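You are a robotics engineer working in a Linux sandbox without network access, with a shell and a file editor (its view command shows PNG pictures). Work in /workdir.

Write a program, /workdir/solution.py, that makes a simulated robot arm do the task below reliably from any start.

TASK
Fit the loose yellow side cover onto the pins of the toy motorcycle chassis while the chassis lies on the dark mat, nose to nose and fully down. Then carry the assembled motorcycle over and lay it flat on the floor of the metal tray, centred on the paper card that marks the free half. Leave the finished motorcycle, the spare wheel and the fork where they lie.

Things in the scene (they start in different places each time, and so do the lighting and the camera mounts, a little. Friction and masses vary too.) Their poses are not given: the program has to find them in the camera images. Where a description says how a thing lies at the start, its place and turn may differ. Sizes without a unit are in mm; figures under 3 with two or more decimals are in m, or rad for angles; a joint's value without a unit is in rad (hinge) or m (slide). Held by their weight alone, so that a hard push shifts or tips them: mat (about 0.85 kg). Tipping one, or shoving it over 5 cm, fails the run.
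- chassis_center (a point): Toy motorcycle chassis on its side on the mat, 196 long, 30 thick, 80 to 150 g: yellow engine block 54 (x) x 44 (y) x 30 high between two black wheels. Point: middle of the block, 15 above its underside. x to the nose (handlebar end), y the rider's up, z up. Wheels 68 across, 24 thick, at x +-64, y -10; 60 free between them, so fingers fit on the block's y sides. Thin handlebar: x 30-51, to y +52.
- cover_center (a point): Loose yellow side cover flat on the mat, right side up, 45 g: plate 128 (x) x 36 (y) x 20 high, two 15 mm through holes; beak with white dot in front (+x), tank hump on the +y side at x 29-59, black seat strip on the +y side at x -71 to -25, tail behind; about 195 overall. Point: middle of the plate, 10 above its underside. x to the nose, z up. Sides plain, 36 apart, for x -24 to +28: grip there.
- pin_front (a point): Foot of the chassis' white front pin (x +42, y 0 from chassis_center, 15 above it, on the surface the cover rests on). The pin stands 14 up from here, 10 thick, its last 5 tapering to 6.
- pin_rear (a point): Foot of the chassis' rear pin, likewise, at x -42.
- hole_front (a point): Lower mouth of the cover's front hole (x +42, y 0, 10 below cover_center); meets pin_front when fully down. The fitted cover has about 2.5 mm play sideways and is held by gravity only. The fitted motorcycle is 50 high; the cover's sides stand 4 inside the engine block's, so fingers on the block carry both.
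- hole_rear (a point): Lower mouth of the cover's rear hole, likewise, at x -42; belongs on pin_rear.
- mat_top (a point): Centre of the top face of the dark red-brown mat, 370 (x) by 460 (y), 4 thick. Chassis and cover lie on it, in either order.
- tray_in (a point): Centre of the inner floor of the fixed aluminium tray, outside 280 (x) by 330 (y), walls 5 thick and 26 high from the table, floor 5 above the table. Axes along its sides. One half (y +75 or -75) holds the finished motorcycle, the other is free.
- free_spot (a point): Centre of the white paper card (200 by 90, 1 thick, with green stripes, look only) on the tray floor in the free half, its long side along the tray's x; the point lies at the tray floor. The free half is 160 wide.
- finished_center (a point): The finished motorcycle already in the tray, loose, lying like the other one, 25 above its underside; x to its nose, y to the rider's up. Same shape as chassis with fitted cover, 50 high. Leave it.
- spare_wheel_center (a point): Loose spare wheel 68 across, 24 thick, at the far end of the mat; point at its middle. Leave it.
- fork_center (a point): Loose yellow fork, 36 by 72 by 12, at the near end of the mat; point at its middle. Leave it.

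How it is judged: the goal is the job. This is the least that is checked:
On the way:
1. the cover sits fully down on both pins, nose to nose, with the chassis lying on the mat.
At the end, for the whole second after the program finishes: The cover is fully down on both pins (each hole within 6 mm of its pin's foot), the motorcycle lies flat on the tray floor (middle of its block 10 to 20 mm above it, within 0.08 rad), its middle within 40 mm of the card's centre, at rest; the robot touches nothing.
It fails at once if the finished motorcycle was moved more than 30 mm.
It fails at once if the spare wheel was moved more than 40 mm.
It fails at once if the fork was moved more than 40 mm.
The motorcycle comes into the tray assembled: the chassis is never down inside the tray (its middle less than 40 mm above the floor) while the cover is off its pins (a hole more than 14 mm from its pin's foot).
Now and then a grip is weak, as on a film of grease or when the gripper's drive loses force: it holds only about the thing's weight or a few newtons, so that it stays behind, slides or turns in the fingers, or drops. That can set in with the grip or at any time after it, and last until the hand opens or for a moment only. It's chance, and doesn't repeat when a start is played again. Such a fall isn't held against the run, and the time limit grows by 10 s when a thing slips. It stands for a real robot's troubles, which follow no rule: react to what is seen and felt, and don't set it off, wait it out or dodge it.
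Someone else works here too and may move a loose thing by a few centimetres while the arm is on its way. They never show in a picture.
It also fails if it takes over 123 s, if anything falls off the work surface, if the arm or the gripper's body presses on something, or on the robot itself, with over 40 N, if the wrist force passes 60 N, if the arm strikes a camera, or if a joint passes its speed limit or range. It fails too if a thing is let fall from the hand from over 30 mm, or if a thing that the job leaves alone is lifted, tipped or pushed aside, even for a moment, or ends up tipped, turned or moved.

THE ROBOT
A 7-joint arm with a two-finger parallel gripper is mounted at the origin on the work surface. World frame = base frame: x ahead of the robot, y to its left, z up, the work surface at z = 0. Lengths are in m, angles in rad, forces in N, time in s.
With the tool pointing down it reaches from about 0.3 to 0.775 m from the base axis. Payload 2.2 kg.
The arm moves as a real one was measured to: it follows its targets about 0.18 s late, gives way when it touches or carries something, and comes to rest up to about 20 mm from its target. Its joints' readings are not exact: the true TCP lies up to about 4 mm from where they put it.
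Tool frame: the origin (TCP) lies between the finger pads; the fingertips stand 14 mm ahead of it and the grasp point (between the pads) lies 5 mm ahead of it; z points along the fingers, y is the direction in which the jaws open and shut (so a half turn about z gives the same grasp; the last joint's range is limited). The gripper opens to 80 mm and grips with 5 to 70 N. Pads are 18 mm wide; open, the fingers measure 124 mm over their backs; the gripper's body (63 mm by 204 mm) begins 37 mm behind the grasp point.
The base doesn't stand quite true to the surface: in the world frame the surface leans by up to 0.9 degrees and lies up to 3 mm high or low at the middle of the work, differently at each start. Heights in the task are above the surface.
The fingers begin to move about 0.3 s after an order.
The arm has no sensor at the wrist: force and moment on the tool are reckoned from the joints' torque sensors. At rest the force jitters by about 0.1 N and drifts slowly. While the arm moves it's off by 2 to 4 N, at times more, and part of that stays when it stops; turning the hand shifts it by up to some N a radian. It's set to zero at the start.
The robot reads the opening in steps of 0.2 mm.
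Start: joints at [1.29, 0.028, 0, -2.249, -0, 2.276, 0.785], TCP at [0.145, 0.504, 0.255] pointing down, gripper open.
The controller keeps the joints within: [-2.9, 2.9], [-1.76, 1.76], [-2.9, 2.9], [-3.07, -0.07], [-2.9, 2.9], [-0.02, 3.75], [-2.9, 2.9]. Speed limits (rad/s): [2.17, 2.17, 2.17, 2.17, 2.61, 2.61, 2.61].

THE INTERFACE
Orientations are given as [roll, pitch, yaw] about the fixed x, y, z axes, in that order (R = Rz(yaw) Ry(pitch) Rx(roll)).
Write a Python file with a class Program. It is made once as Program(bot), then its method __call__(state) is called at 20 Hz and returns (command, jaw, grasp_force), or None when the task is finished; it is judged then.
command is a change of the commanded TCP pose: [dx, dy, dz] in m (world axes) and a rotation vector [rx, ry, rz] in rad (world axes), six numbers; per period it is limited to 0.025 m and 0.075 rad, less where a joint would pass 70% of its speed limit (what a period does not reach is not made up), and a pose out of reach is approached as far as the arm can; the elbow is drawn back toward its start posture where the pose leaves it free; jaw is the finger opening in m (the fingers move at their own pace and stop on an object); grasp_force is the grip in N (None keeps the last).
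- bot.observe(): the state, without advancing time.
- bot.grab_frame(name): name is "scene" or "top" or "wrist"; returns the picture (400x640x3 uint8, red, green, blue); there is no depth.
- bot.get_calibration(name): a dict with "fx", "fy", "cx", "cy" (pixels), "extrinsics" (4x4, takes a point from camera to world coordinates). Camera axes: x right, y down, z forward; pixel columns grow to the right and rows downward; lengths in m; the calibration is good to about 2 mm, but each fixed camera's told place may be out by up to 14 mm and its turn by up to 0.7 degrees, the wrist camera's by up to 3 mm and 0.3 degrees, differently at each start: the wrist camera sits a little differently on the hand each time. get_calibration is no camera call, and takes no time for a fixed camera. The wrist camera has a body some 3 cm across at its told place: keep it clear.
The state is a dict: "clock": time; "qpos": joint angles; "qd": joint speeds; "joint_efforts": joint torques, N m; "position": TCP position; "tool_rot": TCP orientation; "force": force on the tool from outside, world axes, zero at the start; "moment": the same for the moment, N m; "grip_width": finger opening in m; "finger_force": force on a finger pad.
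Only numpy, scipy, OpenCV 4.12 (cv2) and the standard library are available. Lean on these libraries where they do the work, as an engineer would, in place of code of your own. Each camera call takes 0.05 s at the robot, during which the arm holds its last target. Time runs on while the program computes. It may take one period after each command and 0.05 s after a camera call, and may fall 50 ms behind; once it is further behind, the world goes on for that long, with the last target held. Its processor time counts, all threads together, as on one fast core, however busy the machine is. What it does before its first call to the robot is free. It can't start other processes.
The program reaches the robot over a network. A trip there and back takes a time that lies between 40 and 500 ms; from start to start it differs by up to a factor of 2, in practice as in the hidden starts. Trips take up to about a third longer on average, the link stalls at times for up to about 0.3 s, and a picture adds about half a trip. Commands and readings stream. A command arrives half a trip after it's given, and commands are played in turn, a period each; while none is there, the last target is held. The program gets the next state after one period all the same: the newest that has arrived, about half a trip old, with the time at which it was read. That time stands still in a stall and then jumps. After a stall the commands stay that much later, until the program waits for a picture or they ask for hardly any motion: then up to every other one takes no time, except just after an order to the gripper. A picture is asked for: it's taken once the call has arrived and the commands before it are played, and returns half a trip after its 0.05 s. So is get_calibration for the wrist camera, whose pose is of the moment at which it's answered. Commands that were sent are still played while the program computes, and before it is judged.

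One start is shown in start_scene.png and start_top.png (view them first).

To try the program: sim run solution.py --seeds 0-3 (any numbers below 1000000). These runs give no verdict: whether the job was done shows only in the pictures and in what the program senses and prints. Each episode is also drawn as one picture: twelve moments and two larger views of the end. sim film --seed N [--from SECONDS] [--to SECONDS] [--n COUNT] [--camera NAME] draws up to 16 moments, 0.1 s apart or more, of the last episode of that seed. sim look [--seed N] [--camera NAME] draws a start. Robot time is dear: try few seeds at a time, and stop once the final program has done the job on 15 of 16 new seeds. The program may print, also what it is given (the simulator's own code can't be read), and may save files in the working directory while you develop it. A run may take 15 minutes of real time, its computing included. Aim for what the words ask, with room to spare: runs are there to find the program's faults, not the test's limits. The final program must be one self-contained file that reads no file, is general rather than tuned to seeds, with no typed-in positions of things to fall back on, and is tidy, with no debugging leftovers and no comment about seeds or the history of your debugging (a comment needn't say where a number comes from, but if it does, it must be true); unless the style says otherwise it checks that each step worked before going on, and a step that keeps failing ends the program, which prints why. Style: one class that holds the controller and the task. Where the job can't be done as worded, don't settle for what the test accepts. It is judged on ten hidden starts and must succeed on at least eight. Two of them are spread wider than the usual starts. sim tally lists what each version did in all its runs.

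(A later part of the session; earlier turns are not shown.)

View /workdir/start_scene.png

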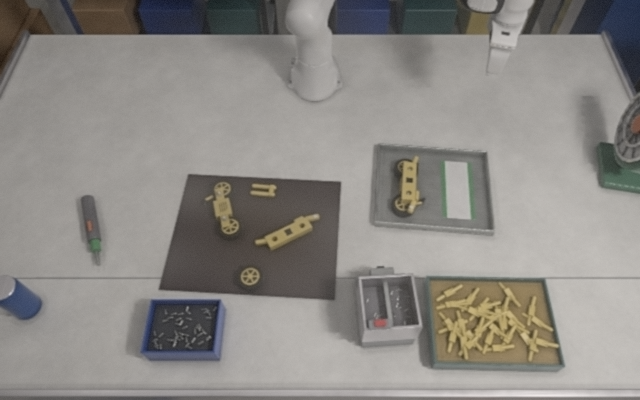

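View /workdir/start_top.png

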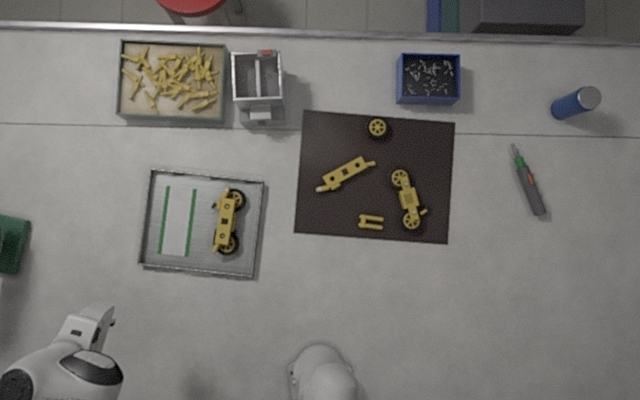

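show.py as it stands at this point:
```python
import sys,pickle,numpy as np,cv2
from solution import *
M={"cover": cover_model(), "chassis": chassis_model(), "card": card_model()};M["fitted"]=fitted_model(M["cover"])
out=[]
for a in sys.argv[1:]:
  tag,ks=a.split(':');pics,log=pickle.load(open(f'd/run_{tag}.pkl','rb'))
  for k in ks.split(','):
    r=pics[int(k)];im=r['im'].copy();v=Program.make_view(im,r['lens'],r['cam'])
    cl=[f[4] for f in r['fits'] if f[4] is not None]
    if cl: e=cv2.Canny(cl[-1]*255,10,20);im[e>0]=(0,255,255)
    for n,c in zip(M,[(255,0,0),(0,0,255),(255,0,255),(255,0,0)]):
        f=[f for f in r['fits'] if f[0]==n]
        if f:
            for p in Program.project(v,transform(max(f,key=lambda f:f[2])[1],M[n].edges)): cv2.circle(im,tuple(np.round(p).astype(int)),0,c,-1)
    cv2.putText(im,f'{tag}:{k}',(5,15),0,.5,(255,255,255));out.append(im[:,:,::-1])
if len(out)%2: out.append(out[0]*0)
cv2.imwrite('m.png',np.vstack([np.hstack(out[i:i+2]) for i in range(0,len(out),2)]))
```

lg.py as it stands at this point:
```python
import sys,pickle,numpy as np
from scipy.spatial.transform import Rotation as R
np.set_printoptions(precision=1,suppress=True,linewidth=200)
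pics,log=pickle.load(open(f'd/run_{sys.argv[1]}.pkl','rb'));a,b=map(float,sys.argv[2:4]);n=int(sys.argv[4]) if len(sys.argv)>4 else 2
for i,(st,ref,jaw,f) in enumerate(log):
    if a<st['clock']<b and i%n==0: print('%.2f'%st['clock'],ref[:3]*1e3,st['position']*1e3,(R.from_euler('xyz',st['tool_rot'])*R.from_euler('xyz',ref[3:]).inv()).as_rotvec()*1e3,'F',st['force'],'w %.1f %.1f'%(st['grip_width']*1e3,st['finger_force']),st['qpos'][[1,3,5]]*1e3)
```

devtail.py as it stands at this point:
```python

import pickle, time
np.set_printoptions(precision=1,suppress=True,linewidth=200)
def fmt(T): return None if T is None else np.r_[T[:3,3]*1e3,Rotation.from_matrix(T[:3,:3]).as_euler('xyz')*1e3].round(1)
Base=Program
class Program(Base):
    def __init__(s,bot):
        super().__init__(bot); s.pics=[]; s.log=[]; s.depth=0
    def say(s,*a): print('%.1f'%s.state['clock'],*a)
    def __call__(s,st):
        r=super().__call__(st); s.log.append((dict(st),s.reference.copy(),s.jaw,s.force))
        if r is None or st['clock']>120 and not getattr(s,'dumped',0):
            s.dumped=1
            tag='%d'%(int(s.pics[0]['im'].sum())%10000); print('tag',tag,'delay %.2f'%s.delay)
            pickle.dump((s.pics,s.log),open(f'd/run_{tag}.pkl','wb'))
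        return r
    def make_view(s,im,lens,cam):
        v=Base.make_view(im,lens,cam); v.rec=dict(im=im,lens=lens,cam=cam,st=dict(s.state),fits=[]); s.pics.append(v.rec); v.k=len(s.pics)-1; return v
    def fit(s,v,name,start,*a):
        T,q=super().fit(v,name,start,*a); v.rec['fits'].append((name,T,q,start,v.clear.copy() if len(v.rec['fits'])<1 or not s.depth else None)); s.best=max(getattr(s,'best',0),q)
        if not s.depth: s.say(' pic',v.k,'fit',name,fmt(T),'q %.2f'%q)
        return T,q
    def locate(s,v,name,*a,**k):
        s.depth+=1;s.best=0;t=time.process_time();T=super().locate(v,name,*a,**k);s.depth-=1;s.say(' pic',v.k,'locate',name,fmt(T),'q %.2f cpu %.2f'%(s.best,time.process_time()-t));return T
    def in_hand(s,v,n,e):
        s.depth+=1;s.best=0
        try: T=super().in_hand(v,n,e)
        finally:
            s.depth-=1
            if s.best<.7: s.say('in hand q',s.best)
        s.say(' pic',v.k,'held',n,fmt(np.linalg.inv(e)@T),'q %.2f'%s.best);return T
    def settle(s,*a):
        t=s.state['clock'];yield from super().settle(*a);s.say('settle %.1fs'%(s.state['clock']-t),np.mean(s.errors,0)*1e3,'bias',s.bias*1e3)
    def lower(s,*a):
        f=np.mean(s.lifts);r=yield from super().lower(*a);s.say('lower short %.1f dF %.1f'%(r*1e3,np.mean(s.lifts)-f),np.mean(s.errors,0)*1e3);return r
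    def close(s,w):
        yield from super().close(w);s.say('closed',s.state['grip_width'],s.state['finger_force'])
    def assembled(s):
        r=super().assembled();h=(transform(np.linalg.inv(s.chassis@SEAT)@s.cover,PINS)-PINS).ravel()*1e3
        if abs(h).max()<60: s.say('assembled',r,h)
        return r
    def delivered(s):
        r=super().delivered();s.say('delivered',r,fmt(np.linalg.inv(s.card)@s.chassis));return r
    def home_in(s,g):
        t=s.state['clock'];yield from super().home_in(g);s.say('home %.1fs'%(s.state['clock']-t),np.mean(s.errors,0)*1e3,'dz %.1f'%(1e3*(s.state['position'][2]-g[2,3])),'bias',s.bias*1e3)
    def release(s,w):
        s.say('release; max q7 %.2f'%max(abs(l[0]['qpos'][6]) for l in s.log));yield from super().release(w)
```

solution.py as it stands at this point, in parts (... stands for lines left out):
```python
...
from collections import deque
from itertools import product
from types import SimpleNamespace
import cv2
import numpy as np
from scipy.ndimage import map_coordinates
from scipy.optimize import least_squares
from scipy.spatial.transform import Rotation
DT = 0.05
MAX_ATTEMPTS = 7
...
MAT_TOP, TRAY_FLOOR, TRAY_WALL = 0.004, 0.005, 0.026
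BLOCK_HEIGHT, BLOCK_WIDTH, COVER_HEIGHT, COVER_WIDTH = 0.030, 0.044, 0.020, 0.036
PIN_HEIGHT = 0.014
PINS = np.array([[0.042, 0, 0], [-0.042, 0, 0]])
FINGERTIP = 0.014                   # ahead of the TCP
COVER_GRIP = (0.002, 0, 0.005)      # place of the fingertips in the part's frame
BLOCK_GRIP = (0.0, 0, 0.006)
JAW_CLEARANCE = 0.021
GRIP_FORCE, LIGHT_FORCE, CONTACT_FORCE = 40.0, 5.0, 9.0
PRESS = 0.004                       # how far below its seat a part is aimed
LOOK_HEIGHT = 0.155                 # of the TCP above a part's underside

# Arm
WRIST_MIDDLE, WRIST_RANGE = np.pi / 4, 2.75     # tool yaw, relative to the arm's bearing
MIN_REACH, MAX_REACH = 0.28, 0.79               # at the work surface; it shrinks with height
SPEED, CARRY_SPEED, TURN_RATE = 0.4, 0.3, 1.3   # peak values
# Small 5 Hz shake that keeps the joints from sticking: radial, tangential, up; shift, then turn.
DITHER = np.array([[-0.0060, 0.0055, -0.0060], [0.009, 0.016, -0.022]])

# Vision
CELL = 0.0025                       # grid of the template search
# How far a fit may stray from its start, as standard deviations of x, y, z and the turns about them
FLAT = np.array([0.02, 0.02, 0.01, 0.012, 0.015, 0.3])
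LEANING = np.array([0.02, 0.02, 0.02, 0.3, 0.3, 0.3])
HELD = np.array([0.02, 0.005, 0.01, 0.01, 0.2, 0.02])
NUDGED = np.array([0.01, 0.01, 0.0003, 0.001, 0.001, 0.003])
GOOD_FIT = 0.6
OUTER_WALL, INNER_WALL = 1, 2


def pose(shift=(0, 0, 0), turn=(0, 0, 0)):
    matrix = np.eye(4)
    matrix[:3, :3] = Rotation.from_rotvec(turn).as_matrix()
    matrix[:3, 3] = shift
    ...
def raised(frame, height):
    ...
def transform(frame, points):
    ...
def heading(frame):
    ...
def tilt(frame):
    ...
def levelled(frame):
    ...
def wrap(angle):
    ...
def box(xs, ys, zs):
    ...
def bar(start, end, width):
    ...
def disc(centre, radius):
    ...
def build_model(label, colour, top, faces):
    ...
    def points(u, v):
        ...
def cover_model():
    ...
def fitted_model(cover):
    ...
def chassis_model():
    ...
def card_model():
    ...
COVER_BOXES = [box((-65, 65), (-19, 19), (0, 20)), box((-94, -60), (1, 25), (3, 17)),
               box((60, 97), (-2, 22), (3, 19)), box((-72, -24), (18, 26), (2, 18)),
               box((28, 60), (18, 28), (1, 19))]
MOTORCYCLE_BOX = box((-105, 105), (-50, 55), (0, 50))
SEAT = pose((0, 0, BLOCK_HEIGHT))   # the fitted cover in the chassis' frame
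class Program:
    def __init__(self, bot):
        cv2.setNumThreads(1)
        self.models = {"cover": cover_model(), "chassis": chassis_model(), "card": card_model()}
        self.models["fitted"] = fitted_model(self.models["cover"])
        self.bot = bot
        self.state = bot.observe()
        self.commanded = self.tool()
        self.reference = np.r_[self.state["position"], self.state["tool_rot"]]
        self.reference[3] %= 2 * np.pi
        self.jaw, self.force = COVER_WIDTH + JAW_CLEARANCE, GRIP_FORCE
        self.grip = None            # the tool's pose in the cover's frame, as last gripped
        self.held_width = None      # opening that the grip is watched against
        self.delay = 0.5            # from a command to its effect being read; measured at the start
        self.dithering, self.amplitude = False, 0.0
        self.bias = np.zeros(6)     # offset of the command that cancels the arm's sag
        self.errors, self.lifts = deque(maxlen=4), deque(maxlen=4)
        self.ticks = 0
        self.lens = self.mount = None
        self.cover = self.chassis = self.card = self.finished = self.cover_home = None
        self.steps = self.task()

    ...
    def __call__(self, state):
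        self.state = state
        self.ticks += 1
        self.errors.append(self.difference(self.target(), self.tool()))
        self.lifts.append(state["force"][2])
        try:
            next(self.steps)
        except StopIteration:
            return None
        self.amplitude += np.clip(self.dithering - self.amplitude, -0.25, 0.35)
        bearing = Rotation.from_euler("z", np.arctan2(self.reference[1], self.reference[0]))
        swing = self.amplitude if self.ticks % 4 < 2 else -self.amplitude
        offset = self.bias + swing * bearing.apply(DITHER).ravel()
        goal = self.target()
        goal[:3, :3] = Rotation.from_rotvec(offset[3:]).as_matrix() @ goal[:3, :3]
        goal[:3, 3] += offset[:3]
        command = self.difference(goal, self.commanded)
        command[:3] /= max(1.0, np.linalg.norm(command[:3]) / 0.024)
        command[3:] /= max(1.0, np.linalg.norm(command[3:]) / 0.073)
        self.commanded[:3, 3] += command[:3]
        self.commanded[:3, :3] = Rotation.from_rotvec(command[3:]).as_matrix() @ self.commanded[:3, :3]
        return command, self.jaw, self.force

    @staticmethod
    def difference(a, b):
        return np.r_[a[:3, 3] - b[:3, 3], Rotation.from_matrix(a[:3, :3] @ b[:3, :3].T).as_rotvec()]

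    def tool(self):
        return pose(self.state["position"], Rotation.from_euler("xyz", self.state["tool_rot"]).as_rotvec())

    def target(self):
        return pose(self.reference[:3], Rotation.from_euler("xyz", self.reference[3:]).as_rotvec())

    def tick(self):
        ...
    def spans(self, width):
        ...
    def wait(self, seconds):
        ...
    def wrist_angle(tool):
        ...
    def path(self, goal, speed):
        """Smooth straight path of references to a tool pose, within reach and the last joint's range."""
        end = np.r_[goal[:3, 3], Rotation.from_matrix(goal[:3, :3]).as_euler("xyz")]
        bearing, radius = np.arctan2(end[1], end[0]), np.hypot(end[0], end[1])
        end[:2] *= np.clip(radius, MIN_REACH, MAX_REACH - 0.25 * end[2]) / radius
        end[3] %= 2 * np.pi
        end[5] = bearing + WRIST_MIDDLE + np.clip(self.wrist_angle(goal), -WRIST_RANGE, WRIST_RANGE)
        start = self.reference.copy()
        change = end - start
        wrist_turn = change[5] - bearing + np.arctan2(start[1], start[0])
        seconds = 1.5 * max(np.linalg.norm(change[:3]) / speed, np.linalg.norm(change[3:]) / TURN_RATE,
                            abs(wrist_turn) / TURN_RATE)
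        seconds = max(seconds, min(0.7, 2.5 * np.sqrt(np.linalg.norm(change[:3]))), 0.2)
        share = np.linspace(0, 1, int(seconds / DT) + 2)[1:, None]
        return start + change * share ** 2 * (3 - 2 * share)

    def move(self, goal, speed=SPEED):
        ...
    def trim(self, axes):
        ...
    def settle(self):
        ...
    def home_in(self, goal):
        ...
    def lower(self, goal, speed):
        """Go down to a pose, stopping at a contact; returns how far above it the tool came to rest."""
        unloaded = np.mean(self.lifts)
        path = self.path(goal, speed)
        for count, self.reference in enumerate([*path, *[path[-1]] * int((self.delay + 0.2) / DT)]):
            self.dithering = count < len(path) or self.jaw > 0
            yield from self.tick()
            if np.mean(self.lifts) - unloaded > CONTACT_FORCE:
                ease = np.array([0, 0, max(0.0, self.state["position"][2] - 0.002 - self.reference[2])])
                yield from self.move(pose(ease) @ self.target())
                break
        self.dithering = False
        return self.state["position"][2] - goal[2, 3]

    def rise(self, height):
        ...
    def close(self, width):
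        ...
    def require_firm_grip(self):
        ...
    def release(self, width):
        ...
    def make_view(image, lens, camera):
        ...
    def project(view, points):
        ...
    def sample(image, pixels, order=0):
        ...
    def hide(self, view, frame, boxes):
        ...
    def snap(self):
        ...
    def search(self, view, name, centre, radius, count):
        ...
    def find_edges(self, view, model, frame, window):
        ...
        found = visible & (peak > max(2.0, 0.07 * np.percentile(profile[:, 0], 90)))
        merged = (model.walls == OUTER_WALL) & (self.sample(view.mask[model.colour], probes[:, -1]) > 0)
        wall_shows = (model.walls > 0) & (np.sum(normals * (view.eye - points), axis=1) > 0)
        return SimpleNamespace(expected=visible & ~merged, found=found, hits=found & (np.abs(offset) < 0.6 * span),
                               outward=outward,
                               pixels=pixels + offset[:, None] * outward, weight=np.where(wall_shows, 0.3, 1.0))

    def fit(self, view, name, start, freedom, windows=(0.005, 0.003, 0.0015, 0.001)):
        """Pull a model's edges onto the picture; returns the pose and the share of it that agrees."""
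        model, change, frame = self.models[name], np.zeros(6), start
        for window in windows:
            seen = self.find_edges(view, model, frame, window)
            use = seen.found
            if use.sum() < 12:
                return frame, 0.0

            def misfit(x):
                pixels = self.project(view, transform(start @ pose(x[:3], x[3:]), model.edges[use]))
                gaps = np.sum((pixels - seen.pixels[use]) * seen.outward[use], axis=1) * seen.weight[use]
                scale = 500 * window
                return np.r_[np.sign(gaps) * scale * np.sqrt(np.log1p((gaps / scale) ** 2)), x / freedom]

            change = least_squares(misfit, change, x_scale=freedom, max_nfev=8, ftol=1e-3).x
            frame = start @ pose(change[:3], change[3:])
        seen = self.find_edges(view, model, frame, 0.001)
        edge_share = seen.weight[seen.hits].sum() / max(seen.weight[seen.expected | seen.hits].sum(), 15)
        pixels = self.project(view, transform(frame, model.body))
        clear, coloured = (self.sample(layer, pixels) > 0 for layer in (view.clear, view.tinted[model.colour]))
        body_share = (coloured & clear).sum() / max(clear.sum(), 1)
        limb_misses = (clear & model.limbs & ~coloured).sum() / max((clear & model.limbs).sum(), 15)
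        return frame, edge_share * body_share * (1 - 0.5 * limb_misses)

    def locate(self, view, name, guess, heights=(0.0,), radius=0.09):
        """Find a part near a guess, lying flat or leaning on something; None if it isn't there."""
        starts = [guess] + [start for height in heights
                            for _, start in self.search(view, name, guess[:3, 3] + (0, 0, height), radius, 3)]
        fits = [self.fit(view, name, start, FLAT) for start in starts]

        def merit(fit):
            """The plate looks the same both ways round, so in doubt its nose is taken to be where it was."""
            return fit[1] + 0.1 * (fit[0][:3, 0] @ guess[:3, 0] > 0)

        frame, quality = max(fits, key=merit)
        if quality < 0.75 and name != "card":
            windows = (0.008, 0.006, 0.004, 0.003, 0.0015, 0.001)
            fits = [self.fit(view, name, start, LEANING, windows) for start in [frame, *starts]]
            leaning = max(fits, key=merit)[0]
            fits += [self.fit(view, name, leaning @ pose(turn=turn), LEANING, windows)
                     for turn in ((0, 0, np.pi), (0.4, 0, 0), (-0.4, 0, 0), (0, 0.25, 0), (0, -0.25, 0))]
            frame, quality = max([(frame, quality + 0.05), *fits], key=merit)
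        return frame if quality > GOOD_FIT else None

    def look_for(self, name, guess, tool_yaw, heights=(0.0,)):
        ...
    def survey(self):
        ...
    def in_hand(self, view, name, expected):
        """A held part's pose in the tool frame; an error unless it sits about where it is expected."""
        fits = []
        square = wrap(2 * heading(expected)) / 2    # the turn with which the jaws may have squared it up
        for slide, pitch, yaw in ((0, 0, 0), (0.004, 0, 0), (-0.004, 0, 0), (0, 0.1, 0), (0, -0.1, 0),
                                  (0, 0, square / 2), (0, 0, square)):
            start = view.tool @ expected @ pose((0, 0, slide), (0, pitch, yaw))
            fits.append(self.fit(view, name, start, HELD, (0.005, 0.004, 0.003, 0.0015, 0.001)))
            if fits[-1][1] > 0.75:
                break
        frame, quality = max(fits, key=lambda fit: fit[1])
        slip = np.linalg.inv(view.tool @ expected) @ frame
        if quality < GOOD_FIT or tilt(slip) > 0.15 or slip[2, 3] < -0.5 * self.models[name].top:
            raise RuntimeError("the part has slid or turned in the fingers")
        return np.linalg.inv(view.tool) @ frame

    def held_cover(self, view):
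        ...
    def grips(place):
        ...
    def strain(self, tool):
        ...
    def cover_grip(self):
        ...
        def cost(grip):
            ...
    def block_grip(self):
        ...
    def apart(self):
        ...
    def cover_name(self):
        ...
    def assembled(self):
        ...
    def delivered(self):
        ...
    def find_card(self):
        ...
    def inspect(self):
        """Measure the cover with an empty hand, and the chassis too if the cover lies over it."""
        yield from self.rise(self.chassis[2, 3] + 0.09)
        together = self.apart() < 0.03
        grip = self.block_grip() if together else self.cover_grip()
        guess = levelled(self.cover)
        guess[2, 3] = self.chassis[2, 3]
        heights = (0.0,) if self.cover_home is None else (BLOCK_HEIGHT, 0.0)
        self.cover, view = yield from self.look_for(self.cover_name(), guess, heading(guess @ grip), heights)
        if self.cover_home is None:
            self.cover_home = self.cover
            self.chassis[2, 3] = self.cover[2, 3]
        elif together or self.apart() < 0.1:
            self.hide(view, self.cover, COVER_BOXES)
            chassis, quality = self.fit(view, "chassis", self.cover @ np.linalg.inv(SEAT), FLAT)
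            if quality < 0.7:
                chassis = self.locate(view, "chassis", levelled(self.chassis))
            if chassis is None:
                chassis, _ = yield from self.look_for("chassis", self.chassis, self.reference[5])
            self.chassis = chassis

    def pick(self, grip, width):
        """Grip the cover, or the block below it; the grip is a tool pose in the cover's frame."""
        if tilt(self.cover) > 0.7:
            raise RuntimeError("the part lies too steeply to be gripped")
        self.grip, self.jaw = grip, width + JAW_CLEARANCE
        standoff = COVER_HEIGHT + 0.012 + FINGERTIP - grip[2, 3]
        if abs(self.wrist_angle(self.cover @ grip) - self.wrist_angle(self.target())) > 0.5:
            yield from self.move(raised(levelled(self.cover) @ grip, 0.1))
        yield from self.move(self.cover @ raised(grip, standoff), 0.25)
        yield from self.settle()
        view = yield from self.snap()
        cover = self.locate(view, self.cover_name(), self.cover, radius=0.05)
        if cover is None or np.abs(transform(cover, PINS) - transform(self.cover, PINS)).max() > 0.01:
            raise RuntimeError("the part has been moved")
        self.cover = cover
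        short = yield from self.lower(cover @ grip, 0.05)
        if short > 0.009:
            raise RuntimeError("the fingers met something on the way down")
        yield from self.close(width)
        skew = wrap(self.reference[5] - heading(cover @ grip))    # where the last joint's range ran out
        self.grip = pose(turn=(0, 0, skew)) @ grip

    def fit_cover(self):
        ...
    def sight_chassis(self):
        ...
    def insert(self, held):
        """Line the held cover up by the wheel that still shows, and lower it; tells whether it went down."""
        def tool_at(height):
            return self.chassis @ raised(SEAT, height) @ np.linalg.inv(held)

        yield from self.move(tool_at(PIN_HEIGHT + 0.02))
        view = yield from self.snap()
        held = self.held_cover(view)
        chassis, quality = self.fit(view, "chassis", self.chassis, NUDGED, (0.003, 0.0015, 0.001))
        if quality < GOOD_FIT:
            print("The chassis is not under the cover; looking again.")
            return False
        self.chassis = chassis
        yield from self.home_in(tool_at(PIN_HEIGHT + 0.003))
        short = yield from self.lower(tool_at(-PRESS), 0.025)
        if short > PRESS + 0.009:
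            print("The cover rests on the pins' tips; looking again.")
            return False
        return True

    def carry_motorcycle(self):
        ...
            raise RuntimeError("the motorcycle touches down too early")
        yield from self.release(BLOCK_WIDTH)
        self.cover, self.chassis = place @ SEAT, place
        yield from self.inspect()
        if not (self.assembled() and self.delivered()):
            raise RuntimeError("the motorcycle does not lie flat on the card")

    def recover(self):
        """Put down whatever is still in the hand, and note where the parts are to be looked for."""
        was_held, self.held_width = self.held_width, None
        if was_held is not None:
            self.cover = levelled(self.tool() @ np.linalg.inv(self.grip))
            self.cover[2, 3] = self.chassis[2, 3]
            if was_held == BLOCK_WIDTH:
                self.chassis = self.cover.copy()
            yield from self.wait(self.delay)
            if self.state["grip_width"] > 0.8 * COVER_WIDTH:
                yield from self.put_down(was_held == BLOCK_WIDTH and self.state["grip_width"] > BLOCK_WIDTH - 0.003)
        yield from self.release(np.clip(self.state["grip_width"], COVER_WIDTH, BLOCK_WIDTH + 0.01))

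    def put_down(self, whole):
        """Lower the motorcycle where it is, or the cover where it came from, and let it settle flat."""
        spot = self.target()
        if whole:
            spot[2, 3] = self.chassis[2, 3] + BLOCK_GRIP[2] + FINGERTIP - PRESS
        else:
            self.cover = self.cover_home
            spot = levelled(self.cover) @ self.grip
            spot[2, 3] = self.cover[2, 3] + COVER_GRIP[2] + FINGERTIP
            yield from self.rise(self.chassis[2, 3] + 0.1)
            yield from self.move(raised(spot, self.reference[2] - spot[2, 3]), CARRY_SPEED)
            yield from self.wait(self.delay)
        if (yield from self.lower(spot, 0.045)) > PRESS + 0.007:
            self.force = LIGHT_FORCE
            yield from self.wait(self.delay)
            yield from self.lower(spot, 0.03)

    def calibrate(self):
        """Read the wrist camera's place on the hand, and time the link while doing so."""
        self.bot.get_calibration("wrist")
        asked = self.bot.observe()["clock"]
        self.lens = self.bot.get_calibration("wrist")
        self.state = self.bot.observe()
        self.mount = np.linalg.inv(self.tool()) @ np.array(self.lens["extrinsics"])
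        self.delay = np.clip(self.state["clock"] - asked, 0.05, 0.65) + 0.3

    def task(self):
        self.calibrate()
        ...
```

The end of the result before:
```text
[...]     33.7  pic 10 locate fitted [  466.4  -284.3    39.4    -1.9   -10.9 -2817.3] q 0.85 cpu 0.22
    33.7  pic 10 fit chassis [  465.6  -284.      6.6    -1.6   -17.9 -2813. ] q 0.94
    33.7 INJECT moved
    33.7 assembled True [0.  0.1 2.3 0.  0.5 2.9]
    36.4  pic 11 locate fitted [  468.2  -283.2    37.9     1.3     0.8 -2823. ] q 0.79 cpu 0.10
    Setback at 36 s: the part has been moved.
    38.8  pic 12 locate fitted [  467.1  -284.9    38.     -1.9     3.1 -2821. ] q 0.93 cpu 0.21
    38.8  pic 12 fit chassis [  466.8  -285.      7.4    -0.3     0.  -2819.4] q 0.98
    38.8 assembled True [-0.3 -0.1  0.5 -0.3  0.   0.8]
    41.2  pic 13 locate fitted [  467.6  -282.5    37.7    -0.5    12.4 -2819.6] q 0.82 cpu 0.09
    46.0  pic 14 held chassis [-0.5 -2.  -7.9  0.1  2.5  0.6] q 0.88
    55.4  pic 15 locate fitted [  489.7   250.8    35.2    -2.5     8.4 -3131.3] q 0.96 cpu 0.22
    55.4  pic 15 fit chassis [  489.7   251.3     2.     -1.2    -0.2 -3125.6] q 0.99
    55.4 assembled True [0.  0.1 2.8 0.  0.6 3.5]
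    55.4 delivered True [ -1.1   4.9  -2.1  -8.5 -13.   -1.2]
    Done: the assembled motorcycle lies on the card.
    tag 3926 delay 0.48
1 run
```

```bash
cd /workdir; cp d/run_1164.pkl d/run_over16.pkl; python3 show.py 1164:7,8,9,10,11,13; python3 lg.py 1164 12.3 15 3; echo; python3 lg.py 1164 27 44 8;echo; python3 lg.py 1164 54 61 8; cat oi_over.txt | sed -n 1,50p | grep -e settle -e lower
```

View /workdir/m.png

```text
12.33 [ 485.  -189.2   28.7] [ 483.4 -187.7   30.9] [-1.6  1.4 -0.4] F [-2.9  8.4 -0.4] w 57.0 0.0 [  502.1 -2298.1  2797.9]
12.48 [ 485.  -189.2   28.7] [ 483.4 -187.4   30. ] [-0.1  2.1 -2.8] F [-2.3  8.5 -0.1] w 57.0 0.0 [  504.4 -2297.   2798. ]
12.62 [ 485.  -189.2   28.7] [ 483.6 -188.1   30.2] [-0.5  1.6 -3.2] F [-2.4  8.3  0. ] w 57.0 0.0 [  504.5 -2296.2  2798. ]
12.78 [ 485.  -189.2   28.7] [ 483.6 -188.1   30.2] [-0.5  1.5 -3.3] F [-2.3  8.1  0.1] w 49.3 0.0 [  504.5 -2296.2  2798. ]
12.93 [ 485.  -189.2   28.7] [ 483.6 -187.9   30.1] [ 0.1  1.4 -3.3] F [-2.3  8.4  0.1] w 35.6 40.0 [  504.5 -2296.2  2798. ]
13.08 [ 485.  -189.2   29.9] [ 483.6 -187.9   30.1] [ 0.9  1.1 -3.8] F [-2.3  8.3  1.6] w 35.6 40.0 [  504.5 -2296.2  2798. ]
13.23 [ 485.  -189.2   44. ] [ 483.6 -187.9   30.1] [ 1.6  0.9 -4.2] F [-2.   8.1  0.5] w 36.1 1.2 [  504.5 -2296.2  2798. ]
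13.38 [ 485.  -189.2   66.4] [ 483.6 -187.9   30.1] [ 2.3  0.7 -4.4] F [-1.8  8.1  0.5] w 36.1 1.0 [  504.5 -2296.2  2798. ]
13.53 [ 485.  -189.2   87.1] [ 483.6 -187.9   30. ] [ 2.6  0.7 -3.5] F [-1.6  8.2  0.7] w 36.1 1.0 [  504.5 -2296.2  2798. ]
13.67 [ 485.  -189.2   96.2] [ 484.5 -188.3   31.7] [ 1.1 -2.  -1.7] F [-1.9  8.1 -0.9] w 36.1 1.0 [  501.2 -2296.2  2797.8]
13.83 [ 487.9 -193.    96.2] [ 488.1 -189.2   46. ] [  0.7  -6.3 -10.3] F [-3.   7.2 -3. ] w 29.5 0.0 [  469.1 -2296.2  2769.9]
13.99 [ 487.9 -193.    96.2] [ 492.3 -190.2   71. ] [ 3.1 -9.1 -7.6] F [-1.   6.2  0. ] w 2.7 0.0 [  412.  -2296.2  2714.7]
14.14 [ 487.9 -193.    96.2] [ 494.7 -191.1   90.9] [  3.9 -13.4  -6.6] F [-1.3  7.   0.1] w 0.5 0.0 [  366.6 -2297.5  2674.5]
14.28 [ 487.9 -193.    96.2] [ 494.8 -192.9   96.6] [  2.  -15.1  -5.8] F [-1.   8.2 -0.2] w 0.5 0.0 [  353.7 -2298.1  2664.6]
14.44 [ 487.9 -193.    96.2] [ 493.4 -193.9   96. ] [  1.9 -13.1  -6.3] F [-1.2  8.3 -0.5] w 0.5 0.0 [  353.7 -2299.8  2664.6]
14.58 [ 487.9 -193.    96.2] [ 493.1 -193.8   95.8] [  2.2 -12.5  -5.6] F [-1.2  8.3 -0.5] w 0.5 0.0 [  353.7 -2300.5  2664.6]
14.72 [ 487.9 -193.    96.2] [ 493.2 -193.5   95.8] [  2.4 -12.5  -4.8] F [-1.5  8.3 -0.4] w 0.5 0.0 [  353.7 -2300.5  2664.6]
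14.88 [ 487.9 -193.    96.2] [ 493.2 -193.4   95.7] [  2.5 -12.5  -4.1] F [-1.4  8.1 -0.2] w 0.5 0.0 [  353.7 -2300.5  2664.6]

27.50 [ 541.7 -379.5   95.4] [ 546.6 -381.5   91.9] [  0.4   4.9 -24.8] F [0.3 6.5 1.5] w 41.1 0.0 [  670.4 -1745.2  2419.9]
27.90 [ 541.7 -379.5   95.4] [ 546.2 -381.2   91.6] [  0.9   5.7 -24.6] F [-0.   6.2  1.5] w 56.1 0.0 [  669.9 -1746.8  2420. ]
28.30 [ 541.7 -379.5  104.6] [ 545.9 -380.8   92.1] [  1.1  -0.3 -12.9] F [-2.5  6.5  0. ] w 56.1 0.0 [  666.  -1753.8  2428.1]
28.71 [ 533.2 -349.9  110.5] [ 546.2 -381.1   95.4] [-3.  -5.9 78.6] F [-2.5  7.  -0.8] w 26.1 0.0 [  658.9 -1757.6  2430.4]
29.09 [ 502.9 -243.7  110.5] [ 545.8 -374.5  106. ] [-11.1 -10.5 378. ] F [-2.4  4.8  0.9] w 0.5 0.0 [  627.2 -1782.4  2427.1]
29.48 [ 487.7 -190.5  110.5] [ 528.9 -279.   102.8] [ -0.1   6.3 278. ] F [-3.3  4.9  1.3] w 0.5 0.0 [  487.4 -2034.6  2517. ]
29.90 [ 487.7 -190.5  110.5] [ 498.4 -191.   106.4] [ 2.  13.4 40.5] F [-2.4  6.4  0.2] w 0.5 0.0 [  341.6 -2271.4  2599.7]
30.30 [ 487.7 -190.5  108.6] [ 492.2 -192.4  107.7] [ 0.4 13.9 18.3] F [-2.2  6.3 -0.2] w 0.5 0.0 [  327.3 -2290.6  2604.8]
30.70 [ 487.7 -190.5   99. ] [ 491.6 -191.7  107.1] [ 2.4 10.6  5.6] F [-1.6  5.3  0.3] w 0.5 0.0 [  326.5 -2295.2  2610.8]
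31.09 [ 487.7 -190.5   84. ] [ 489.2 -190.3  104.1] [ 3.2  7.3 -2.4] F [-0.2  5.5  1.8] w 0.5 0.0 [  327.3 -2306.4  2625.5]
31.48 [ 487.7 -190.5   66.4] [ 487.4 -189.5   93.5] [ 3.   6.7 -4.9] F [-0.6  6.2  2.7] w 0.5 0.0 [  348.6 -2311.6  2652.7]
31.91 [ 487.7 -190.5   49.5] [ 485.  -188.3   74.6] [ 3.4 10.  -5.4] F [0.5 6.9 2.2] w 0.5 0.0 [  391.  -2312.1  2692.3]
32.30 [ 487.7 -190.5   36.1] [ 483.7 -188.1   58.4] [ 1.6  7.9 -5.5] F [-0.8  6.2  2.2] w 0.5 0.0 [  429.6 -2310.6  2732.1]
32.70 [ 487.7 -190.5   29.3] [ 482.9 -187.7   43.9] [ 1.3  8.1 -5.2] F [-0.3  5.1  2.3] w 0.5 0.0 [  466.1 -2304.8  2762.7]
33.10 [ 487.7 -190.5   29. ] [ 483.5 -187.9   34.8] [ 0.4  6.1 -5.1] F [-0.5  4.4  2.5] w 0.5 0.0 [  491.3 -2297.5  2782.8]
33.50 [ 487.7 -190.5   29. ] [ 484.  -188.1   32.5] [ 0.1  5.2 -4.9] F [-0.8  6.5  0.8] w 0.5 0.0 [  498.3 -2294.5  2787.8]
33.90 [ 487.7 -190.5   29. ] [ 484.  -188.1   32.5] [ 0.1  5.2 -4.9] F [-0.7  6.2  1. ] w 0.5 0.0 [  498.3 -2294.5  2787.8]
34.28 [ 487.7 -190.5   29. ] [ 484.  -188.1   32.5] [ 0.1  5.2 -4.9] F [-0.9  6.3  0.8] w 6.6 0.0 [  498.3 -2294.5  2787.8]
34.70 [ 487.7 -190.5   29. ] [ 484.  -188.1   32.5] [ 0.1  5.2 -4.9] F [-0.8  6.3  0.8] w 47.7 0.0 [  498.3 -2294.5  2787.8]
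35.11 [ 487.7 -190.5   72.4] [ 484.  -188.1   32.5] [ 0.1  5.2 -4.9] F [-0.9  6.3  0.9] w 57.0 0.0 [  498.3 -2294.5  2787.8]
35.50 [ 487.7 -190.6  104.7] [ 487.4 -189.4   38.4] [-3.  -3.5 -4.9] F [-1.9  6.5 -1.2] w 57.0 0.0 [  487.6 -2292.2  2784. ]
35.90 [ 487.3 -192.2  156.8] [ 496.1 -191.8   92.9] [ -1.7 -10.6  -4.9] F [-1.5  7.3 -0.2] w 57.0 0.0 [  364.4 -2292.2  2667. ]
36.28 [ 487.3 -192.4  165.5] [ 495.8 -192.3  120. ] [ 1.9 -6.6 -6.6] F [-1.6  7.4 -1.9] w 57.0 0.0 [  301.4 -2293.5  2600.3]
37.54 [ 477.2 -202.   164.9] [ 493.7 -192.3  164.3] [  4.  -10.1 -63.6] F [-0.6  7.6 -0.6] w 57.0 0.0 [  199.2 -2297.3  2504.7]
37.92 [ 421.8 -254.8  161.6] [ 492.  -194.1  163.5] [   5.9   -7.3 -358.6] F [-0.7  8.2  0.1] w 57.0 0.0 [  199.2 -2299.5  2504.7]
38.33 [ 374.7 -299.7  158.8] [ 469.1 -218.   158.9] [   9.1    9.2 -481. ] F [-1.7  8.  -0.1] w 57.0 0.0 [  186.3 -2329.3  2504.8]
38.73 [ 369.5 -294.2  127.3] [ 405.7 -281.4  156.7] [ 199.9   51.9 -181. ] F [-3.5  6.8 -0.7] w 57.0 0.0 [  136.4 -2409.   2531.1]
39.13 [ 365.7 -281.6   79.1] [ 378.1 -306.1  154.3] [464.9 138.5 -14.9] F [-2.5  6.3  0.9] w 57.0 0.0 [  118.5 -2450.1  2576.7]
39.52 [ 365.7 -281.6   79.1] [ 370.1 -294.6  121.8] [220.1  83.8  10. ] F [-4.   5.7 -0.9] w 57.0 0.0 [  155.6 -2588.9  2922. ]
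39.90 [ 365.7 -281.6   79.1] [ 365.4 -285.2  104.7] [150.9  57.   -5.7] F [-2.5  6.3 -1.6] w 57.0 0.0 [  207.3 -2591.4  3010.4]
40.33 [ 365.7 -281.6   79.1] [ 366.8 -288.9  106.1] [141.6  53.   -0.3] F [-3.6  6.9 -1.1] w 57.0 0.0 [  211.4 -2583.2  3016.6]
40.73 [ 365.7 -281.6   79.1] [ 367.2 -288.2  104.9] [137.1  51.   -3.8] F [-2.8  5.8 -1.5] w 57.0 0.0 [  216.5 -2579.6  3018.8]
41.12 [ 365.7 -281.6   79.1] [ 363.7 -281.4   97.7] [105.4  40.9 -13.4] F [-1.9  5.9 -2.3] w 57.0 0.0 [  239.9 -2569.4  3037. ]
41.52 [ 365.7 -281.6   79.1] [ 361.2 -269.    81.7] [ 75.4  29.3 -38.3] F [-3.8  4.9 -0.8] w 57.0 0.0 [  294.6 -2541.7  3050.1]
41.93 [ 365.7 -281.6   79.1] [ 363.  -268.3   76.4] [ 63.7  25.9 -45.5] F [-4.1  5.  -1.6] w 57.0 0.0 [  323.6 -2523.5  3058.9]
42.34 [ 365.7 -281.6   79.1] [ 364.2 -271.1   77.7] [ 57.9  22.3 -40.2] F [-3.4  4.6 -1.9] w 57.0 0.0 [  330.4 -2515.9  3068.9]
42.73 [ 365.7 -281.6   79.1] [ 365.1 -263.3   71.1] [ 69.1  19.2 -49.4] F [-2.7  3.2 -0.5] w 57.0 0.0 [  345.6 -2513.6  3074.6]
43.13 [ 365.7 -281.6   79.1] [ 362.3 -244.9   49.4] [ 101.5   34.1 -103.9] F [-2.9  3.  -1.5] w 57.0 0.0 [  426.2 -2529.1  3127.1]
43.52 [ 365.7 -281.6   79.1] [ 361.8 -242.1   45.7] [ 109.3   27.5 -134.3] F [-3.5  4.  -1.3] w 57.0 0.0 [  451.9 -2538.5  3153.5]
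43.94 [ 365.7 -281.6   79.1] [ 361.2 -240.    44.1] [ 111.7   28.  -139.9] F [-2.   5.8 -1.9] w 57.0 0.0 [  465.  -2546.2  3168.6]

54.12 [ 536.4 -366.   165.3] [ 531.5 -323.1  144.6] [-31.1  25.8   9.7] F [-3.3  6.4  2.1] w 74.9 0.0 [  464.9 -1936.8  2395. ]
55.36 [ 538.5 -370.9  142.7] [ 529.1 -319.3  100. ] [ -22.7   17.4 -180.7] F [-3.2  5.5 -0.2] w 74.9 0.0 [  539.2 -1953.8  2488.7]
55.76 [ 543.5 -382.6   88.8] [ 528.7 -319.1   97. ] [ -19.5   20.6 -377.7] F [-2.5  6.4  1.5] w 72.9 0.0 [  544.5 -1953.8  2492.3]
56.15 [ 543.6 -382.9   87.7] [ 530.4 -324.9   47.1] [ -45.4   34.6 -187.1] F [-5.5  8.5  6.5] w 64.9 2.9 [  659.6 -1914.3  2568.7]
56.55 [ 543.6 -382.9   87.7] [ 535.7 -330.3   46.9] [ -56.5   30.8 -135.3] F [-5.7  8.6 12.6] w 64.9 6.7 [  673.5 -1891.1  2569. ]
56.97 [ 543.6 -382.9   87.7] [ 536.9 -332.2   47. ] [ -58.6   29.3 -124.4] F [-5.1  9.9 12.7] w 64.9 6.6 [  677.1 -1884.8  2569. ]
57.35 [ 543.6 -382.9   87.7] [ 537.1 -343.4   47.2] [-53.4  24.3 -99.4] F [-2.7  8.5  5.1] w 64.9 2.0 [  688.9 -1861.8  2562. ]
57.73 [ 543.6 -382.9   87.7] [ 536.  -364.6   52.8] [-43.6  25.  -57.5] F [-3.8  5.7  1.2] w 64.9 0.0 [  702.  -1815.9  2526.9]
58.17 [ 543.6 -382.9   87.7] [ 537.8 -363.6   52.9] [-30.7  27.3 -47.5] F [-4.   5.   2.3] w 64.9 0.0 [  706.5 -1804.4  2511.7]
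58.55 [ 543.6 -382.9   87.7] [ 540.3 -367.    55.9] [-28.4  22.9 -40.5] F [-3.1  4.9  0.8] w 64.9 0.0 [  708.7 -1790.9  2503.2]
58.94 [ 543.6 -382.9   87.7] [ 543.5 -376.    65.3] [-23.7  15.3 -25. ] F [-1.5  4.6  0.5] w 64.9 0.0 [  706.8 -1764.3  2479.4]
59.36 [ 543.6 -382.9   87.7] [ 544.7 -377.6   69.3] [-14.2  14.7 -16.4] F [-1.8  4.7 -0.4] w 64.9 0.0 [  704.8 -1753.6  2462.3]
59.75 [ 543.6 -382.9   87.7] [ 545.5 -378.5   71.6] [-10.1  13.  -12.2] F [-1.6  6.  -0.9] w 64.9 0.0 [  703.2 -1748.7  2455.1]
60.16 [ 543.6 -382.9   87.7] [ 545.7 -380.9   76.9] [-6.2  9.6 -7.8] F [-1.7  6.4 -1.8] w 64.9 0.0 [  696.4 -1744.5  2444.8]
60.56 [ 543.6 -382.9   87.7] [ 545.8 -383.6   83. ] [-5.8  4.8 -2.1] F [-1.2  6.8 -0.1] w 64.9 0.0 [  687.5 -1742.6  2437.8]
60.97 [ 543.6 -382.9  101.7] [ 545.8 -383.7   83.1] [-5.9  4.6 -2.1] F [-1.2  7.1 -0.5] w 74.9 0.0 [  687.3 -1742.6  2437.8]
    9.4 settle 1.7s [ 1.3 -1.   2.4  7.2 -3.  -5.9] bias [ 2.6 -1.7  2.3  7.5 -5.1 -6.9]
    12.1 lower short 2.1 dF -1.6 [ 3.  -2.1 -2.7  0.6 -3.9  2. ]
    19.2 settle 0.9s [ 2.2 -0.8  0.3 -7.6  1.1 -2.9] bias [ 2.7 -1.7  2.3  7.1 -5.1 -7. ]
    21.9 lower short 3.1 dF 0.6 [ 3.  -2.2 -3.2  4.1 -5.  11. ]
    33.6 lower short 3.5 dF 0.8 [ 3.7 -2.3 -3.5 -0.1 -5.2  4.9]
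    64.9 settle 1.3s [ 1.6 -2.4 -0.2 -7.2 -5.2 -2.3] bias [  11.4  -56.    46.9  -88.8 -116.9  148.2]
    68.4 lower short 1.2 dF 1.5 [ 2.3 -1.8 -1.7 -7.4 -2.7 -4.3]
```

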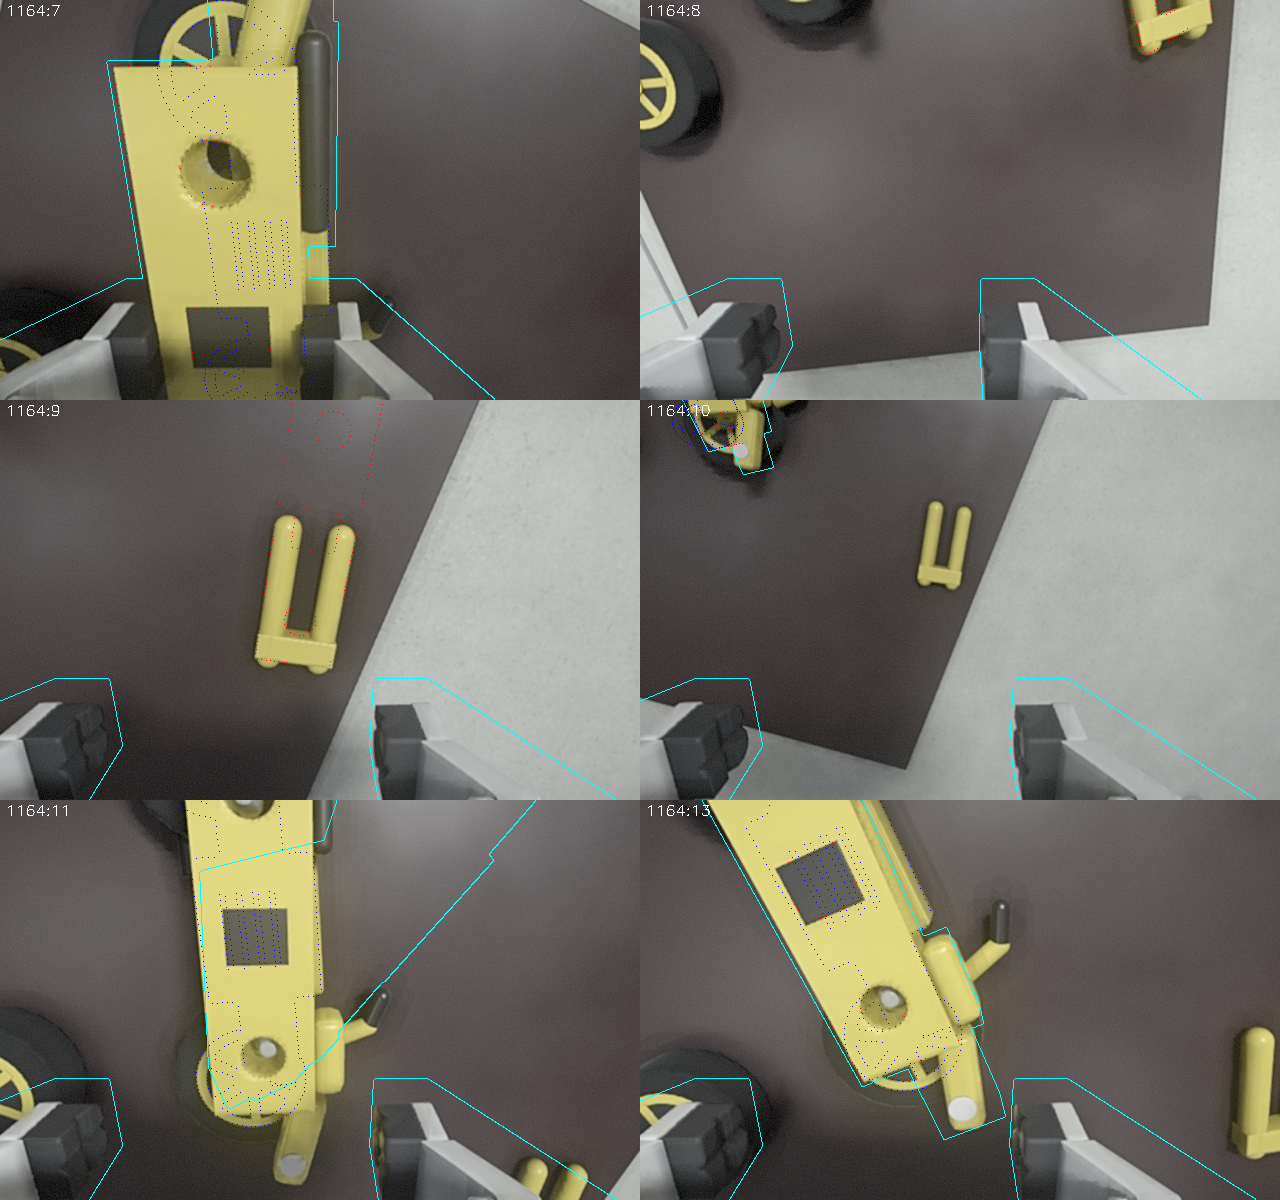

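```bash
cd /workdir; python3 - <<'E'
s=open('solution.py').read()
def R(a,b):
    global s
    assert a in s,a
    s=s.replace(a,b)
def B(a,b,new):
    global s
    i=s.index(a);j=s.index(b,i);s=s[:i]+new+s[j:]
# evidence
R("def fit(self, view, name, start, freedom, windows=(0.005, 0.003, 0.0015, 0.001)):","def fit(self, view, name, start, freedom, windows=NEAR, evidence=15):")
R('''returns the pose and the share of it that agrees."""''','''returns the pose and the share of it that agrees.

        The share is taken of at least `evidence` edge points, so that a sliver can't pass for the part.
        """''')
R(".sum(), 15)\n        pixels",".sum(), evidence)\n        pixels")
R("GOOD_FIT = 0.6\n","""# How far from the model's edges the picture's are sought, pass by pass
CLOSE, NEAR, FAR = (0.003, 0.0015, 0.001), (0.005, 0.004, 0.003, 0.0015, 0.001), (0.008, 0.006, 0.004, 0.002, 0.001)
GOOD_FIT = 0.6
EVIDENCE = {"cover": 100, "fitted": 60, "chassis": 50, "card": 250}    # edge points needed to find a part
""")
R("self.fit(view, name, start, FLAT) for start in starts]","self.fit(view, name, start, FLAT, NEAR, EVIDENCE[name]) for start in starts]")
R("            windows = (0.008, 0.006, 0.004, 0.003, 0.0015, 0.001)\n","")
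R("LEANING, windows)","LEANING, FAR, EVIDENCE[name])")
R("HELD, (0.005, 0.004, 0.003, 0.0015, 0.001))","HELD)");R("NUDGED, (0.003, 0.0015, 0.001))","NUDGED, CLOSE)")
R('''chassis, quality = self.fit(view, "chassis", self.cover @ np.linalg.inv(SEAT), FLAT)''','''beneath = self.cover @ np.linalg.inv(SEAT)
            chassis, quality = self.fit(view, "chassis", beneath, FLAT, NEAR, EVIDENCE["chassis"])''')
R("quality + 0.05)","quality + 0.08)")
R("        return frame if quality > GOOD_FIT else None","        return frame if quality > GOOD_FIT and tilt(frame) < 0.7 else None")
R('''        if tilt(self.cover) > 0.7:
            raise RuntimeError("the part lies too steeply to be gripped")
''','')
# kinematics
R('''        command[:3] /= max(1.0, np.linalg.norm(command[:3]) / 0.024)
        command[3:] /= max(1.0, np.linalg.norm(command[3:]) / 0.073)
''','''        # Stay inside the robot's own limits: what it cuts off would be lost without notice.
        joint_step = np.linalg.pinv(self.jacobian()) @ command
        command /= max(1.0, np.linalg.norm(command[:3]) / 0.024, np.linalg.norm(command[3:]) / 0.073,
                       np.max(np.abs(joint_step) / JOINT_STEP))
''')
R('''    def tool(self):''','''    def jacobian(self):
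        frame, columns = np.eye(4), []
        for (offset, length, twist), angle in zip(LINKS, self.state["qpos"]):
            frame = frame @ pose((offset, 0, 0), (twist * np.pi / 2, 0, 0)) @ pose((0, 0, length), (0, 0, angle))
            axis = frame[:3, 2]
            columns.append(np.r_[np.cross(axis, self.state["position"] - frame[:3, 3]), axis])
        return np.transpose(columns)

    def tool(self):''')
R("WRIST_MIDDLE, WRIST_RANGE =","""# Modified Denavit-Hartenberg table: a, d, and alpha in quarter turns
LINKS = [(0, 0.333, 0), (0, 0, -1), (0, 0.316, 1), (0.0825, 0, 1), (-0.0825, 0.384, -1), (0, 0, 1), (0.088, 0, 1)]
JOINT_STEP = 0.55 * DT * np.array([2.17] * 4 + [2.61] * 3)
MAX_TILT = 0.25                                 # of the hand
WRIST_MIDDLE, WRIST_RANGE =""")
R('''        end[3] %= 2 * np.pi
''','''        end[3:5] = np.clip((wrap(end[3] - np.pi), end[4]), -MAX_TILT, MAX_TILT) + (np.pi, 0)
''')
R('''        yield from self.close(width)
        skew = wrap(self.reference[5] - heading(cover @ grip))    # where the last joint's range ran out
        self.grip = pose(turn=(0, 0, skew)) @ grip
''','''        self.picked_at = self.target()
        self.grip = np.linalg.inv(cover) @ self.picked_at    # askew if the hand's range ran out
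        yield from self.close(width)
        for _ in self.move(raised(self.picked_at, 0.015), 0.025):
            yield
            self.require_firm_grip()
''')
R("        self.grip, self.jaw = grip, width + JAW_CLEARANCE\n","        self.jaw = width + JAW_CLEARANCE\n")
R("        self.held_width = None      #","        self.picked_at = None       # the tool's pose then\n        self.held_width = None      #")
R('''"""Grip the cover, or the block below it;''','''"""Grip the cover, or the block below it, and ease it off its seat;''')
B("    def recover(self):","    def calibrate(",'''    def recover(self):
        """Put down whatever is still in the hand, and note where the parts are to be looked for."""
        was_held, self.held_width = self.held_width, None
        if was_held is not None:
            self.cover = levelled(self.tool() @ np.linalg.inv(self.grip))
            self.cover[2, 3] = self.chassis[2, 3]
            if was_held == BLOCK_WIDTH:
                self.chassis = self.cover.copy()
            yield from self.wait(0.3)
            # Fingers that slide off the block may catch the cover alone.
            self.held_width = next((width for width in (was_held, COVER_WIDTH) if self.spans(width)), None)
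        if self.held_width is not None:
            yield from self.put_down()
        yield from self.release(np.clip(self.state["grip_width"], COVER_WIDTH, BLOCK_WIDTH))

    def put_down(self):
        """Set the motorcycle down where it is, or the cover where it came from, and let it settle flat."""
        spot = self.target()
        if np.linalg.norm((spot - self.picked_at)[:2, 3]) < 0.01:
            spot = self.picked_at
        elif self.held_width == BLOCK_WIDTH:
            spot[2, 3] = self.chassis[2, 3] + BLOCK_GRIP[2] + FINGERTIP - PRESS
        else:
            home = self.cover_home @ pose(self.grips(COVER_GRIP)[0][:3, 3], (0, 0, heading(self.grip)))
            spot = levelled(home) @ pose(turn=(np.pi, 0, 0))
            yield from self.rise(self.chassis[2, 3] + 0.1)
            yield from self.move(raised(spot, self.reference[2] - spot[2, 3]), CARRY_SPEED)
            yield from self.wait(self.delay)
            self.cover = self.cover_home
        self.held_width = None
        if (yield from self.lower(spot, 0.045)) > PRESS + 0.007:
            self.force = LIGHT_FORCE
            yield from self.wait(self.delay)
            yield from self.lower(spot, 0.03)

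''')
R('''            if np.mean(self.lifts) - unloaded > CONTACT_FORCE:''','''            if np.mean(self.lifts) - unloaded > CONTACT_FORCE:''')
open('solution.py','w').write(s)
E
cat solution.py > ex5.py; cat >> ex5.py <<'E'
np.set_printoptions(precision=1,suppress=True,linewidth=200)
Base=Program
class Program(Base):
    def task(s):
        s.calibrate();print(s.delay)
        T=lambda r,a,z,y,t=0: pose((r*np.cos(a),r*np.sin(a),z),(0,0,y+a))@pose(turn=(np.pi,0,0))@pose(turn=(0,t,0))
        yield from s.move(T(.45,.2,.2,0));
        for r,y,t in [(.40,0,0),(.34,1,0),(.31,-1.8,0),(.73,2,0),(.765,0,0),(.42,0,.25),(.42,0,-.25)]:
            a=-.9 if r>.7 else -.15 if t==0 else .0
            if r<.7: a=-1.2
            yield from s.move(T(r,a,.17,y));yield from s.wait(.9);print(r,t,'look',s.errors[-1]*1e3)
            yield from s.move(T(r,a,.09 if r<.7 else .11,y,t));t0=s.state['clock']
            try:
                yield from s.settle();print('  settle %.1f'%(s.state['clock']-t0),np.mean(s.errors,0)*1e3,'bias',s.bias*1e3,s.state['qpos']);t0=s.state['clock']
                if t==0:
                    yield from s.home_in(raised(s.target(),-.017));print('  home %.1f'%(s.state['clock']-t0),np.mean(s.errors,0)*1e3,'bias',s.bias*1e3)
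                    yield from s.lower(raised(s.target(),-.02),.025);print('  low',np.mean(s.errors,0)*1e3)
            except RuntimeError as e: print(e,np.mean(s.errors,0)*1e3,'bias',s.bias*1e3)
            yield from s.rise(.17)
E
sed -i 's/a=-.9 if r>.7 else -.15 if t==0 else .0/a=-1.35/' ex5.py; sim run ex5.py --seeds 5
```

```text
seed 5: ran (74.14 s)
  peaks (forces smoothed over 0.04 s; joint_speed as a share of its limit): {'wrist_N': 2.48, 'joint_speed': 0.51}
  printed:
    0.5334
    0.4 0 look [ 0.8 -8.4 -1.2  0.5  1.1 11.7]
      settle 1.5 [ 0.5 -2.7  0.1  5.2 -1.4  4.8] bias [ 0.7 -4.7  0.4  2.7 -3.5  8.5] [-0.9  0.1 -0.3 -2.7  0.1  2.8  0.7]
      home 3.5 [ 0.3  0.1 -4.4 -0.5  0.1 -5.4] bias [  1.1  -4.9   0.4   1.7  -0.4 -10.8]
      low [ 0.3 -1.5 -3.2  0.8 -0.7  3.3]
    0.34 0 look [-2.9  6.4  3.3 -6.6  3.8 35.5]
      settle 1.4 [-0.8 -0.  -1.5 -2.2  3.8 23.7] bias [ 1.  -5.8 -0.5 -0.6  1.9  6.9] [-1.  -0.  -0.2 -2.9  0.   2.9 -0.2]
      home 3.8 [ 0.5 -0.8 -5.3  0.4  0.1  0. ] bias [-0.6 -5.6 -0.5 -3.2  4.  15.5]
      low [ 1.3 -2.3 -3.5  0.  -0.6 -0.7]
    0.31 0 look [ -0.9   7.1   4.7  -1.4  -5.5 -39.9]
      settle 0.9 [  2.6  -1.1  -0.   -3.  -10.4 -20.1] bias [ 0.5 -6.2 -0.4 -4.7  0.8  9.1] [-1.6 -0.1  0.5 -3.   0.1  2.9  2.5]
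      home 3.8 [ 1.2 -0.4 -1.6 -1.8  0.2 -1.1] bias [ 2.5 -4.9 -0.4 -7.9 -8.5 -3.3]
      low [ 1.2 -2.8 -3.2 -0.  -2.7 -3.7]
    0.73 0 look [-2.1 -1.2  2.9 12.8 15.1 22.4]
      settle 3.0 [-0.5  2.8  1.   4.7  1.8 -6. ] bias [-0.6 -1.4  4.9 -0.9 11.4  3.1] [-1.4  0.8  0.  -1.4 -0.   2.2 -1.2]
      home 3.9 [ 0.1 -0.8 -6.6  1.9 -1.3  0.5] bias [  0.5  -5.3   4.9 -10.    1.4   0.2]
      low [ 0.2 -1.4 -3.5 -2.2 -2.  -0.1]
    0.765 0 look [ -0.2   0.1  -2.4  23.8  -0.4 -17.7]
      settle 0.9 [ -0.1  -2.5  -0.2   5.4  -3.7 -10.6] bias [ 0.5 -5.7  5.  -9.7  1.1 -1. ] [-1.3  0.9 -0.1 -1.2  0.1  2.1  0.7]
      home 3.9 [ 0.4 -0.7 -6.2 -6.2  1.2 -0.4] bias [-0.2 -3.   5.   8.3 -6.5  1.6]
      low [  0.6  -2.6  -3.2 -11.    1.4  -0.5]
    0.42 0.25 look [ -0.7   3.8  -2.7 -16.6  -4.9   0.3]
      settle 1.9 [ 0.3 -0.8 -2.8 -3.7  4.6 -1.5] bias [ 0.9 -3.8  0.1 -0.   0.2  0.1] [-1.2  0.2  0.  -2.8  0.   3.2  0.7]
    0.42 -0.25 look [  0.7  -3.3  -0.1  15.   14.9 -13.1]
      settle 0.8 [ 0.8 -0.7  2.5 14.7  8.7 -9.5] bias [ 1.2 -4.1  0.7  2.8  2.1 -1.8] [-1.2  0.2 -0.  -2.5  0.   2.5  0.8]
seed 5 drawn, picture: /workdir/pics/film_32_5.png
1 run
```

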